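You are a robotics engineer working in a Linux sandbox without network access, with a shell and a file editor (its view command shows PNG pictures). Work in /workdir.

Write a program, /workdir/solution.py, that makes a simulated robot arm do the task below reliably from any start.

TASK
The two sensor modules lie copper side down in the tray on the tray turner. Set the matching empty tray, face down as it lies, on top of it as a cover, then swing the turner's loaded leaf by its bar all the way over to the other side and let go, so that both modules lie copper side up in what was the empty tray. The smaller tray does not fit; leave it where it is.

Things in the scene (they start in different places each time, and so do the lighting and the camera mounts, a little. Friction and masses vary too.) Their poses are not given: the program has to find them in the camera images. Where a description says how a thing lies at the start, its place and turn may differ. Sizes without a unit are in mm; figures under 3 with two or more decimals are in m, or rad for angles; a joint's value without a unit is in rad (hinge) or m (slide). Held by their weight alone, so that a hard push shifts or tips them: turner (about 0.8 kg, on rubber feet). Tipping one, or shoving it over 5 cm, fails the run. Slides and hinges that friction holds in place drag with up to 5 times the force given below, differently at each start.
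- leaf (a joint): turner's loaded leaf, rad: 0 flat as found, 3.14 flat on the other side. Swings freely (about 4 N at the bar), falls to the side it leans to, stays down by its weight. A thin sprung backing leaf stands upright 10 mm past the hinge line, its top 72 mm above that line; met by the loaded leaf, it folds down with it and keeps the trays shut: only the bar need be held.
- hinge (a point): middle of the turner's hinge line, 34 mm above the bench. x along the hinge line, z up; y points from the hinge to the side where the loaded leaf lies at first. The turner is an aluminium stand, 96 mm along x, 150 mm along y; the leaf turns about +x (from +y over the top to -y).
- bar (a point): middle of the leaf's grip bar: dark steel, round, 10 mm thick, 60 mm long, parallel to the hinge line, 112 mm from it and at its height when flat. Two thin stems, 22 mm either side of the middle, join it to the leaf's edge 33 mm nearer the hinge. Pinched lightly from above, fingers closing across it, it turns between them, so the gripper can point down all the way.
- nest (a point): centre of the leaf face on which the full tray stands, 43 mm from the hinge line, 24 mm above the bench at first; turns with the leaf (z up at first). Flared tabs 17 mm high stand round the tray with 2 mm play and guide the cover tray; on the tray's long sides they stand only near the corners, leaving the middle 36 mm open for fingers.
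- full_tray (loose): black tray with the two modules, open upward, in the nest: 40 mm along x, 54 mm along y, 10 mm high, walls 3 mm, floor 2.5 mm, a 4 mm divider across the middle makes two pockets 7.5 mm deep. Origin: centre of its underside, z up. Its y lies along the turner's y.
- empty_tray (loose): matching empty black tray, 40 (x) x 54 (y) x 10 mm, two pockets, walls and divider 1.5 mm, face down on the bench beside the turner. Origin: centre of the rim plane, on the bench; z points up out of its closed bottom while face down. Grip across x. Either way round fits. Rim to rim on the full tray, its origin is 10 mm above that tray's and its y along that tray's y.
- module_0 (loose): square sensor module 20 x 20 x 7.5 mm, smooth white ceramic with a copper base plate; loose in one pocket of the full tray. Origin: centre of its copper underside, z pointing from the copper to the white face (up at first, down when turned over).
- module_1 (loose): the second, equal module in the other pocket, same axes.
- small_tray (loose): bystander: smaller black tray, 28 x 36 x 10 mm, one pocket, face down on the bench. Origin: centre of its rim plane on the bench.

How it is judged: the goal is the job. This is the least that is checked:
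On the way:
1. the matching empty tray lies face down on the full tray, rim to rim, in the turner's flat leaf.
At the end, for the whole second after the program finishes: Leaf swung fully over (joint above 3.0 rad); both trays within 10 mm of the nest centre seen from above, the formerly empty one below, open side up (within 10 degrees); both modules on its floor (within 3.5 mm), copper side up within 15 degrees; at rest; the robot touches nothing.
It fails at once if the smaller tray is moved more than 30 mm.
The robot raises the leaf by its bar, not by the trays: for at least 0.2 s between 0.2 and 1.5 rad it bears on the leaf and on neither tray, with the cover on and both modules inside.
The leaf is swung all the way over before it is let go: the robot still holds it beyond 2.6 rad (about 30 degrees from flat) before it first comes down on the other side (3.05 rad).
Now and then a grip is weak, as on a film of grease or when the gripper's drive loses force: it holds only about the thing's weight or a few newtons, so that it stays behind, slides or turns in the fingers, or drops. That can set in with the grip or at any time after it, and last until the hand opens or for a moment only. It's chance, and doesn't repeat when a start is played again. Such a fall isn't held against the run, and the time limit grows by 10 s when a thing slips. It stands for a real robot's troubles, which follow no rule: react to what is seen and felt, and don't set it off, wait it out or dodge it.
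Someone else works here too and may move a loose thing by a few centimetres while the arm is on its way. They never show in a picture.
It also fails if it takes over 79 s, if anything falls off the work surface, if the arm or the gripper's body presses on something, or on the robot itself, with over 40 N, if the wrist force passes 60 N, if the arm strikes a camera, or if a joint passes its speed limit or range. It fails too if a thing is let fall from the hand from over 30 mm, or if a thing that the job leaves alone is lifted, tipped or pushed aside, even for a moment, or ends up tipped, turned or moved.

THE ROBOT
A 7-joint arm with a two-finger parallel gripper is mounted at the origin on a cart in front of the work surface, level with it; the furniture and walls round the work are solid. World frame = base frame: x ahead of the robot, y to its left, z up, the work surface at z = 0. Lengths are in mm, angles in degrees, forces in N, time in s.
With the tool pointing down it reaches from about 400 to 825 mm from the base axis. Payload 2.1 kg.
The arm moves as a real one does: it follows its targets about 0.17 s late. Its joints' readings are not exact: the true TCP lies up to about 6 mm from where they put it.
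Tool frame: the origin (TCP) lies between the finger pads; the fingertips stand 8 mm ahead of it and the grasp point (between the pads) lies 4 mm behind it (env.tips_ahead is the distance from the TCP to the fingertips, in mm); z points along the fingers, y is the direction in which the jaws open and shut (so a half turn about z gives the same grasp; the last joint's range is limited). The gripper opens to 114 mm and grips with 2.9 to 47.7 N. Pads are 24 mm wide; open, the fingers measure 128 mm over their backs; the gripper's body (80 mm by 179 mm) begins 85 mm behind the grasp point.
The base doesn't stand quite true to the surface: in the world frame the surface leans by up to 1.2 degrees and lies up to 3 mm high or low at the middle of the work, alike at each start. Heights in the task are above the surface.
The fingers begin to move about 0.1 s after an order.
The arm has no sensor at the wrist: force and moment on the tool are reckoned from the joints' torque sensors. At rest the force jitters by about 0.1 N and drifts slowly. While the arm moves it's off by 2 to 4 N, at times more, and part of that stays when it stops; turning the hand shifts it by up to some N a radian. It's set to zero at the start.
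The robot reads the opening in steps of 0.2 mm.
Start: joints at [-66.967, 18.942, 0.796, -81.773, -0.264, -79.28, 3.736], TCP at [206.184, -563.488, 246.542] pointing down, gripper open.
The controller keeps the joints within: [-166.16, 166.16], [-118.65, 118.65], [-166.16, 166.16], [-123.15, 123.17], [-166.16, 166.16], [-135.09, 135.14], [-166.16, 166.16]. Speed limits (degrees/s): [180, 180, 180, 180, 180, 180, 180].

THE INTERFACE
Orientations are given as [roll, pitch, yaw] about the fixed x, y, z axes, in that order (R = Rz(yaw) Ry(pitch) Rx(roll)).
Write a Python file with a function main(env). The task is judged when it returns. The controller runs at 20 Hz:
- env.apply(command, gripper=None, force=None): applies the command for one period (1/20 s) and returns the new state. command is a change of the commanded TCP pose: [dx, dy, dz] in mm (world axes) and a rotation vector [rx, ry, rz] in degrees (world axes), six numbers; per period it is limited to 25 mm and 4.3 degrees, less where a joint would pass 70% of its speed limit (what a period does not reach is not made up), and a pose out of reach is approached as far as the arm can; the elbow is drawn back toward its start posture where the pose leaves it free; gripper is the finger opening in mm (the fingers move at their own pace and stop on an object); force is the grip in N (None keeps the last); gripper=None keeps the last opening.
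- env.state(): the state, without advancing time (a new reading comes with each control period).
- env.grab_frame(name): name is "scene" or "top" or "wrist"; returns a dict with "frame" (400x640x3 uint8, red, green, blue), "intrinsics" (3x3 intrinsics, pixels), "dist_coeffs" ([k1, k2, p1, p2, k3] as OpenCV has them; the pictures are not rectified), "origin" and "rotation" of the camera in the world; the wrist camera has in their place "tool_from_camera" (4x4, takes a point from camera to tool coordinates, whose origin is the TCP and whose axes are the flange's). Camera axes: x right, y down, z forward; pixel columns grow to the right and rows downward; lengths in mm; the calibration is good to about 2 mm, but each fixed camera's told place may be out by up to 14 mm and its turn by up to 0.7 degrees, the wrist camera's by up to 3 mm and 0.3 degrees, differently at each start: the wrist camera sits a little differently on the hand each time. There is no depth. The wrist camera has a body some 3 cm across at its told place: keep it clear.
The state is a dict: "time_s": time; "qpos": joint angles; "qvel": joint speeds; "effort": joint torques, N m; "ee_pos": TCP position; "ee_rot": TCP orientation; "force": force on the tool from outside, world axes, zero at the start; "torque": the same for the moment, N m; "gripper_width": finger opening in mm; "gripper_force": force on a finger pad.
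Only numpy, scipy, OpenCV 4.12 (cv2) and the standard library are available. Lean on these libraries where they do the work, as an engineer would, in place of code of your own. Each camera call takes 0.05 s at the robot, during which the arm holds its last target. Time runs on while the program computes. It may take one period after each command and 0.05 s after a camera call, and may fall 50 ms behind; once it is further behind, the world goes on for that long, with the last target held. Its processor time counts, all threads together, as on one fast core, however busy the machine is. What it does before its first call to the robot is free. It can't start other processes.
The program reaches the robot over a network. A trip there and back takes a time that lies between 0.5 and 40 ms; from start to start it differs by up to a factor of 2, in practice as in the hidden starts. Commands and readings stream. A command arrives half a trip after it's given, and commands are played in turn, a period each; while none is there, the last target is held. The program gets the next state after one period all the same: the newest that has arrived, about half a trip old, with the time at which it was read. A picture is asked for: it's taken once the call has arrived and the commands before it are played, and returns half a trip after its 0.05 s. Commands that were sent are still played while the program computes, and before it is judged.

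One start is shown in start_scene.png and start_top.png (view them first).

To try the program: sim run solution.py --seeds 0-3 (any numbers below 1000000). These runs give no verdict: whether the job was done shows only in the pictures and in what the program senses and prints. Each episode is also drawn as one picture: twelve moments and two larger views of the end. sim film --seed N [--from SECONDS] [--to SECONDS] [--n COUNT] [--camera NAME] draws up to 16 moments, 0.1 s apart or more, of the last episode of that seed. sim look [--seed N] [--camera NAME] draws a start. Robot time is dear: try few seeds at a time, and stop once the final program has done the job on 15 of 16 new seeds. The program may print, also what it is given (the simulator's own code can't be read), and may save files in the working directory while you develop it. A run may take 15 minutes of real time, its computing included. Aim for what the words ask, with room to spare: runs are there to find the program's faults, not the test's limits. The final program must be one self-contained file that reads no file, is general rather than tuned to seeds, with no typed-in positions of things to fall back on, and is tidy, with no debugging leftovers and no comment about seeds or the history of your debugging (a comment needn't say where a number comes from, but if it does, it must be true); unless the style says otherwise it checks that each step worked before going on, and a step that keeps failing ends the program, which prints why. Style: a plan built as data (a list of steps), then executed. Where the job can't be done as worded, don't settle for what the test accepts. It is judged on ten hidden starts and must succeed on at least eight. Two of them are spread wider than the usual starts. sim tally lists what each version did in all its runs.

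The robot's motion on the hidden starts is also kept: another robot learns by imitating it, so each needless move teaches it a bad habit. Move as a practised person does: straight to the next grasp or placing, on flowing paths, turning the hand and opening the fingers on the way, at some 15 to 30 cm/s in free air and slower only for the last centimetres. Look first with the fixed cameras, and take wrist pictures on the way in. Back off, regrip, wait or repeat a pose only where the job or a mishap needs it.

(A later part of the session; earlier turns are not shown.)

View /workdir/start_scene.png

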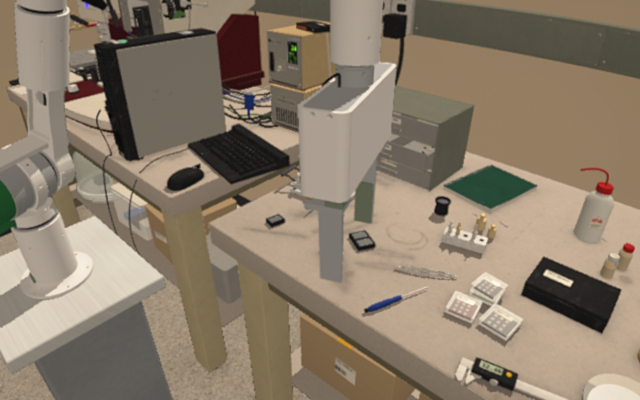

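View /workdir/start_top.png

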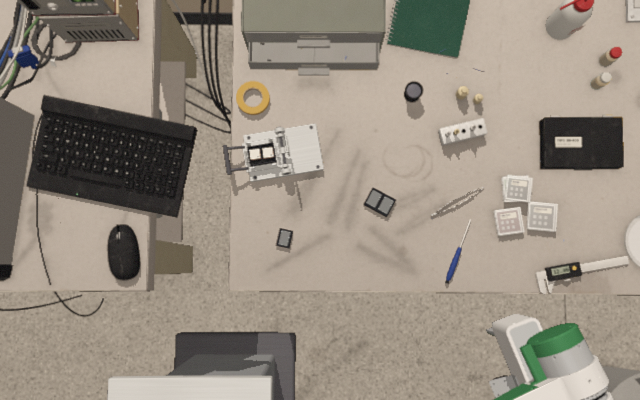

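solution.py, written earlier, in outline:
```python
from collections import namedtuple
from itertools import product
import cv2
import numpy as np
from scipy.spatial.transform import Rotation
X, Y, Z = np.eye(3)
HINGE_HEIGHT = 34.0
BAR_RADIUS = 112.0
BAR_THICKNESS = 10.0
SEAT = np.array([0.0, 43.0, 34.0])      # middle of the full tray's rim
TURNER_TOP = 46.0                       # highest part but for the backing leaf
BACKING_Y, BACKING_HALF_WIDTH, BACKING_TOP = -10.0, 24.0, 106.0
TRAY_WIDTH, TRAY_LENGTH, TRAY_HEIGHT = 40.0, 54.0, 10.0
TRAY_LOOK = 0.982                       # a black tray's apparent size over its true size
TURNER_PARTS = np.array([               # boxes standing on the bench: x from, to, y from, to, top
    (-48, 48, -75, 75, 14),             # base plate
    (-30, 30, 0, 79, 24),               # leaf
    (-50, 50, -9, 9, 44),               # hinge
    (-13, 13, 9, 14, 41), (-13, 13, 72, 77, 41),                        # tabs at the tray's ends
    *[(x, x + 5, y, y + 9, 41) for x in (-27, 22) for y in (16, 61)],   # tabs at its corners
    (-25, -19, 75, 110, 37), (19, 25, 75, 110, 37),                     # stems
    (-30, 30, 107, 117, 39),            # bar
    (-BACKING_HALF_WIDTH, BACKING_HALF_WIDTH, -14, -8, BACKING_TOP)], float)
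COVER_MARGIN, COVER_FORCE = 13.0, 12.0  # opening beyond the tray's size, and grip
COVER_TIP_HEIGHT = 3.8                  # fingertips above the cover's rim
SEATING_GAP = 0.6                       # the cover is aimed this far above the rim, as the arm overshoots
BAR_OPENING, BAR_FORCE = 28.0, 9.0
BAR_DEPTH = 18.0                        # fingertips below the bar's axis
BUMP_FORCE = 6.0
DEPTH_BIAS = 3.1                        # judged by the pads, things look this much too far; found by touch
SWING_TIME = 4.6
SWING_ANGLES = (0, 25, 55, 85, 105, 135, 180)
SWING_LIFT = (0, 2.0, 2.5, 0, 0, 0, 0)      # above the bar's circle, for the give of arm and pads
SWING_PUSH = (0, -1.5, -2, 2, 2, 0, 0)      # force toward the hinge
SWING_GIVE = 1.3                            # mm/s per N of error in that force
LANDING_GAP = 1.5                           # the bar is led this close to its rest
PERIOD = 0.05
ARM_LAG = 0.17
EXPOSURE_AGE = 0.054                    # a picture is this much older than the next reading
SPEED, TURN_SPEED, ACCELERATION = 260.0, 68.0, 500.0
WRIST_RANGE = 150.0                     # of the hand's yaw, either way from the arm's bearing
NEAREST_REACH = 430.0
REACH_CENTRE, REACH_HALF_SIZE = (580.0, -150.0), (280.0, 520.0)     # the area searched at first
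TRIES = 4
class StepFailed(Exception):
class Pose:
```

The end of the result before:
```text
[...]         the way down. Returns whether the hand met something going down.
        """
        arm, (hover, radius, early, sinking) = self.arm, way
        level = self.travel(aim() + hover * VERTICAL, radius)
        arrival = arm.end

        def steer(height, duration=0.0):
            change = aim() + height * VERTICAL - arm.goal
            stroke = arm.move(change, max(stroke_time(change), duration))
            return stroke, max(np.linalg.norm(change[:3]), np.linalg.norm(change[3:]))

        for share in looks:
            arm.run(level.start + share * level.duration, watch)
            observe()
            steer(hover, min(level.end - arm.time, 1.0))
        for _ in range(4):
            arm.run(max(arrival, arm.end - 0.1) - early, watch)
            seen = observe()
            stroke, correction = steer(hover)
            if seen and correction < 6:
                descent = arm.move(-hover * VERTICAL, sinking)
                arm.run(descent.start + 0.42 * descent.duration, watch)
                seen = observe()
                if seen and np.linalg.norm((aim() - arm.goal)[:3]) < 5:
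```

```bash
cd /workdir && cat > t10.py <<'E'
from solution import *
import pickle,glob
A={'cover':[],'seated':[],'bare':[]}
def m(v,P):
    strips=[]
    for x,s in product((-13,13),(-1,1)):
        pts=box_corners([x-.7,x+.7],s*np.linspace(7,20,6),[10]);uv=v.project(P(pts))[0][None]
        g=sample(v.grey,uv)[sample(v.clear,uv)>.5]
        if len(g)>=4: strips.append(np.median(g))
    uv=v.project(P(PANEL_POINTS))[0][None];g=sample(v.grey,uv)[sample(v.clear,uv)>.5]
    if len(g)<20 or not strips: return None
    lo,hi=np.percentile(g,(12,88))
    return min(strips)/hi,lo/hi,v.agreement(P,COVER_PANELS),hi,min(strips),len(strips),np.linalg.norm(v.camera.pos-P.pos)
for fn in glob.glob('d/r_*.pkl'):
  if '150498' in fn or '147640' in fn: continue
  r=pickle.load(open(fn,'rb'));tag=int(fn[4:-4]);done=set()
  for q in r['fits']:
    if q['pic']==0: continue
    key=(q['pic'],q['name'])
    if key in done: continue
    v=View(r['pics'][q['pic']][1],Pose(*q['cam']));P=Pose(q['pos'],q['rot']);st=r['pics'][q['pic']][2];w=st['gripper_width']
    tool=tool_pose(st)@Pose(-DEPTH_BIAS*Z);half=w/2
    for side in (-1,1): v.hide(tool(np.vstack([box_corners((-13,13),(side*half,side*(half+8)),[9]),box_corners((-14,14),(side*half,side*(half+22)),[-70])])))
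    v.clear[338:]=0
    def add(k,P):
        x=m(v,P);done.add(key)
        if x: A[k].append(x+(tag,q['pic']))
    if tag==146979 and q['pic']>=6:
        if q['name']=='stacked_cover_outline': add('bare',P)
        continue
    if q['name']=='cover_outline' and q['sup']>.8 and q['vis']>90: add('cover',P)
    if q['name']=='stacked_cover_outline': add('seated',P)
    if q['name']=='turner_outline' and q['sup']>.6 and w>45:
        add('bare',v.fit(stacked_cover_outline,P@Pose(SEAT),spread(2,1.5,2,2)).pose)
np.set_printoptions(precision=2,suppress=True,linewidth=150)
pickle.dump(A,open('d/A.pk','wb'))
for k,a in A.items():
    a=np.array(a);print(k,len(a));print(np.percentile(a[:,:7],[0,2,10,50,90,100],axis=0))
    print(a[np.argsort(a[:,0] if k!='bare' else -a[:,0])[:12]])
a=np.array(A['bare']);print(a[np.argsort(-a[:,2])[:12]]);print(a[a[:,-2]==146979])
a=np.array(A['seated']);print(a[np.argsort(a[:,2])[:12]])
E
python3 t10.py; sim tally | tail -30
```

```text
cover 127
[[  0.38   0.42   0.86  62.39  39.4    2.   190.02]
 [  0.46   0.43   0.95  67.95  49.22   2.52 191.54]
 [  0.52   0.52   1.    83.74  59.58   3.   193.56]
 [  0.62   0.62   1.   119.71  71.31   4.   232.65]
 [  0.95   0.96   1.   139.54 118.02   4.   384.44]
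 [  0.96   0.98   1.   160.05 148.91   4.   521.64]]
[[     0.38      0.43      0.94    134.11     51.34      4.      374.2  148756.        2.  ]
 [     0.42      0.43      1.      137.59     57.75      3.      195.6  149558.        5.  ]
 [     0.45      0.44      0.99     86.63     39.4       4.      194.97 147927.        7.  ]
 [     0.46      0.42      1.      156.24     71.51      4.      195.52 149558.        7.  ]
 [     0.47      0.43      1.       86.03     40.34      3.      194.97 147927.        6.  ]
 [     0.47      0.44      1.      102.27     48.08      4.      234.44 147927.        4.  ]
 [     0.47      0.48      1.      137.71     64.74      4.      235.64 149558.        4.  ]
 [     0.47      0.62      1.      150.23     71.31      4.      389.58 147918.        2.  ]
 [     0.48      0.44      1.      104.66     50.27      4.      270.7  147927.        3.  ]
 [     0.5       0.55      1.      130.59     65.76      4.      320.76 147918.        3.  ]
 [     0.51      0.51      1.      115.45     58.73      4.      195.73 147814.        8.  ]
 [     0.51      0.52      0.88    123.53     63.41      4.      273.69 148756.        3.  ]]
seated 52
[[  0.09   0.08   0.25  69.42  16.73   4.   213.11]
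 [  0.26   0.26   0.31  75.07  31.79   4.   213.98]
 [  0.45   0.43   0.99  90.58  51.31   4.   214.65]
 [  0.6    0.62   1.   123.17  69.93   4.   220.48]
 [  0.93   0.93   1.   159.63 111.88   4.   228.72]
 [  0.99   0.97   1.   192.16 130.95   4.   287.55]]
[[     0.09      0.08      0.25    192.16     16.73      4.      241.71 142833.        7.  ]
 [     0.26      0.26      0.31    174.01     44.67      4.      214.42 148274.        6.  ]
 [     0.29      0.89      0.61    108.39     31.66      4.      218.6  144902.        6.  ]
 [     0.36      0.35      1.      107.41     38.39      4.      214.62 147927.        8.  ]
 [     0.38      0.38      0.99    159.7      60.64      4.      216.59 150324.        8.  ]
 [     0.45      0.45      1.      133.95     59.76      4.      216.51 148756.       10.  ]
 [     0.45      0.45      1.      152.02     67.85      4.      226.5  150324.        9.  ]
 [     0.45      0.45      1.      145.13     64.78      4.      214.99 147814.       10.  ]
 [     0.46      0.46      0.97    153.59     70.35      4.      216.85 149558.        9.  ]
 [     0.48      0.49      1.      125.46     60.8       4.      226.95 148756.       11.  ]
 [     0.49      0.5       1.      123.93     61.12      4.      221.07 148756.       12.  ]
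 [     0.51      0.52      1.      162.23     82.32      4.      228.29 147810.        9.  ]]
bare 56
[[  0.07   0.07   0.12  69.47  14.66   2.   170.39]
 [  0.08   0.08   0.17 121.49  15.22   2.   195.72]
 [  0.09   0.1    0.2  167.65  17.86   2.5  210.98]
 [  0.2    0.2    0.44 189.64  35.95   4.   274.38]
 [  0.48   0.37   0.74 204.96  91.6    4.   443.07]
 [  1.     0.96   0.93 215.48 187.47   4.   528.96]]
[[     1.        0.26      0.19    182.42    181.65      2.      244.2  148274.        7.  ]
 [     0.99      0.96      0.24    184.6     183.24      2.      234.34 148274.        8.  ]
 [     0.95      0.11      0.25    197.59    187.47      4.      286.98 147927.        3.  ]
 [     0.92      0.1       0.38    196.32    181.41      4.      258.9  147927.        4.  ]
 [     0.91      0.74      0.17     69.47     63.35      2.      345.51 146979.        3.  ]
 [     0.48      0.14      0.21    190.97     91.01      4.      229.43 142833.        4.  ]
 [     0.48      0.14      0.19    190.79     90.71      4.      229.34 142833.        9.  ]
 [     0.47      0.11      0.2     195.83     92.2       3.      258.29 150324.        4.  ]
 [     0.47      0.12      0.12    211.07     98.22      4.      251.86 147633.        4.  ]
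 [     0.44      0.12      0.19    121.21     53.71      4.      246.75 148481.        6.  ]
 [     0.39      0.07      0.18    124.04     48.08      3.      254.28 148481.        5.  ]
 [     0.39      0.4       0.9     212.72     82.17      4.      366.5  146979.        9.  ]]
[[     0.35      0.37      0.93    202.32     71.49      4.      372.3  146979.       10.  ]
 [     0.39      0.4       0.9     212.72     82.17      4.      366.5  146979.        9.  ]
 [     0.26      0.28      0.89    179.56     46.47      4.      328.39 147193.        2.  ]
 [     0.18      0.22      0.81    184.85     32.96      4.      419.98 147193.        1.  ]
 [     0.18      0.2       0.75    193.48     34.07      4.      284.73 146979.        8.  ]
 [     0.11      0.37      0.74    200.76     23.07      4.      496.54 150324.        1.  ]
 [     0.24      0.25      0.73    198.47     48.44      4.      256.37 146979.       11.  ]
 [     0.27      0.28      0.72    176.1      47.24      4.      205.9  148756.        6.  ]
 [     0.16      0.17      0.69    211.54     33.38      4.      367.75 147633.        2.  ]
 [     0.2       0.23      0.69    193.77     38.35      2.      454.19 147927.        1.  ]
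 [     0.34      0.34      0.68    179.78     60.94      4.      241.69 148756.        3.  ]
 [     0.31      0.32      0.67    180.05     55.78      4.      200.3  148756.        4.  ]]
[[     0.91      0.74      0.17     69.47     63.35      2.      345.51 146979.        3.  ]
 [     0.17      0.18      0.58    166.59     29.04      4.      217.42 146979.        7.  ]
 [     0.18      0.2       0.75    193.48     34.07      4.      284.73 146979.        8.  ]
 [     0.39      0.4       0.9     212.72     82.17      4.      366.5  146979.        9.  ]
 [     0.35      0.37      0.93    202.32     71.49      4.      372.3  146979.       10.  ]
 [     0.24      0.25      0.73    198.47     48.44      4.      256.37 146979.       11.  ]
 [     0.19      0.17      0.31    192.       37.27      4.      216.35 146979.       12.  ]]
[[     0.09      0.08      0.25    192.16     16.73      4.      241.71 142833.        7.  ]
 [     0.26      0.26      0.31    174.01     44.67      4.      214.42 148274.        6.  ]
 [     0.29      0.89      0.61    108.39     31.66      4.      218.6  144902.        6.  ]
 [     0.46      0.46      0.97    153.59     70.35      4.      216.85 149558.        9.  ]
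 [     0.92      0.92      0.98     74.88     69.01      4.      222.71 150324.       10.  ]
 [     0.38      0.38      0.99    159.7      60.64      4.      216.59 150324.        8.  ]
 [     0.9       0.92      1.      131.14    117.83      4.      214.98 148274.       14.  ]
 [     0.76      0.76      1.      107.1      81.54      4.      225.43 147918.       10.  ]
 [     0.36      0.35      1.      107.41     38.39      4.      214.62 147927.        8.  ]
 [     0.55      0.43      1.       90.46     49.67      4.      225.95 147927.        9.  ]
 [     0.53      0.41      1.       95.73     50.37      4.      220.45 147927.       10.  ]
 [     0.65      0.7       1.      112.78     73.23      4.      218.11 144902.       12.  ]]
versions 1-6: 10 runs
version 7, dev.py: 4 runs, on seeds 2-5; peak wrist force 10 N, highest fall 0 mm, largest shift of a thing to be left alone 0 mm
version 8, dev.py: 6 runs, on seeds 6-9,120,167; peak wrist force 10 N, highest fall 0 mm, largest shift of a thing to be left alone 0 mm
version 9, dev.py: 1 runs, on seeds 10; peak wrist force 8 N, highest fall 0 mm, largest shift of a thing to be left alone 0 mm
version 10, dev.py: 1 runs, on seeds 11; peak wrist force 7 N, highest fall 7 mm, largest shift of a thing to be left alone 0 mm
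version 11, dev.py: 1 runs, on seeds 12; peak wrist force 8 N, highest fall 5 mm, largest shift of a thing to be left alone 0 mm
version 12, dev.py: 1 runs, on seeds 13; peak wrist force 5 N, highest fall 0 mm, largest shift of a thing to be left alone 0 mm
version 13, dev.py: 1 runs, on seeds 9; peak wrist force 11 N, highest fall 36 mm, largest shift of a thing to be left alone 0 mm
version 14, dev.py: 1 runs, on seeds 13; peak wrist force 14 N, highest fall 2 mm, largest shift of a thing to be left alone 0 mm
version 15, solution.py: 8 runs, on seeds 300-307; peak wrist force 11 N, highest fall 0 mm, largest shift of a thing to be left alone 0 mm
version 16, solution.py as it stands: 16 runs, on seeds 400-415; peak wrist force 10 N, highest fall 0 mm, largest shift of a thing to be left alone 0 mm
version 17, dev.py: 1 runs, on seeds 403; peak wrist force 9 N, highest fall 11 mm, largest shift of a thing to be left alone 0 mm
version 18, dev.py: 1 runs, on seeds 407; peak wrist force 9 N, highest fall 0 mm, largest shift of a thing to be left alone 0 mm
```

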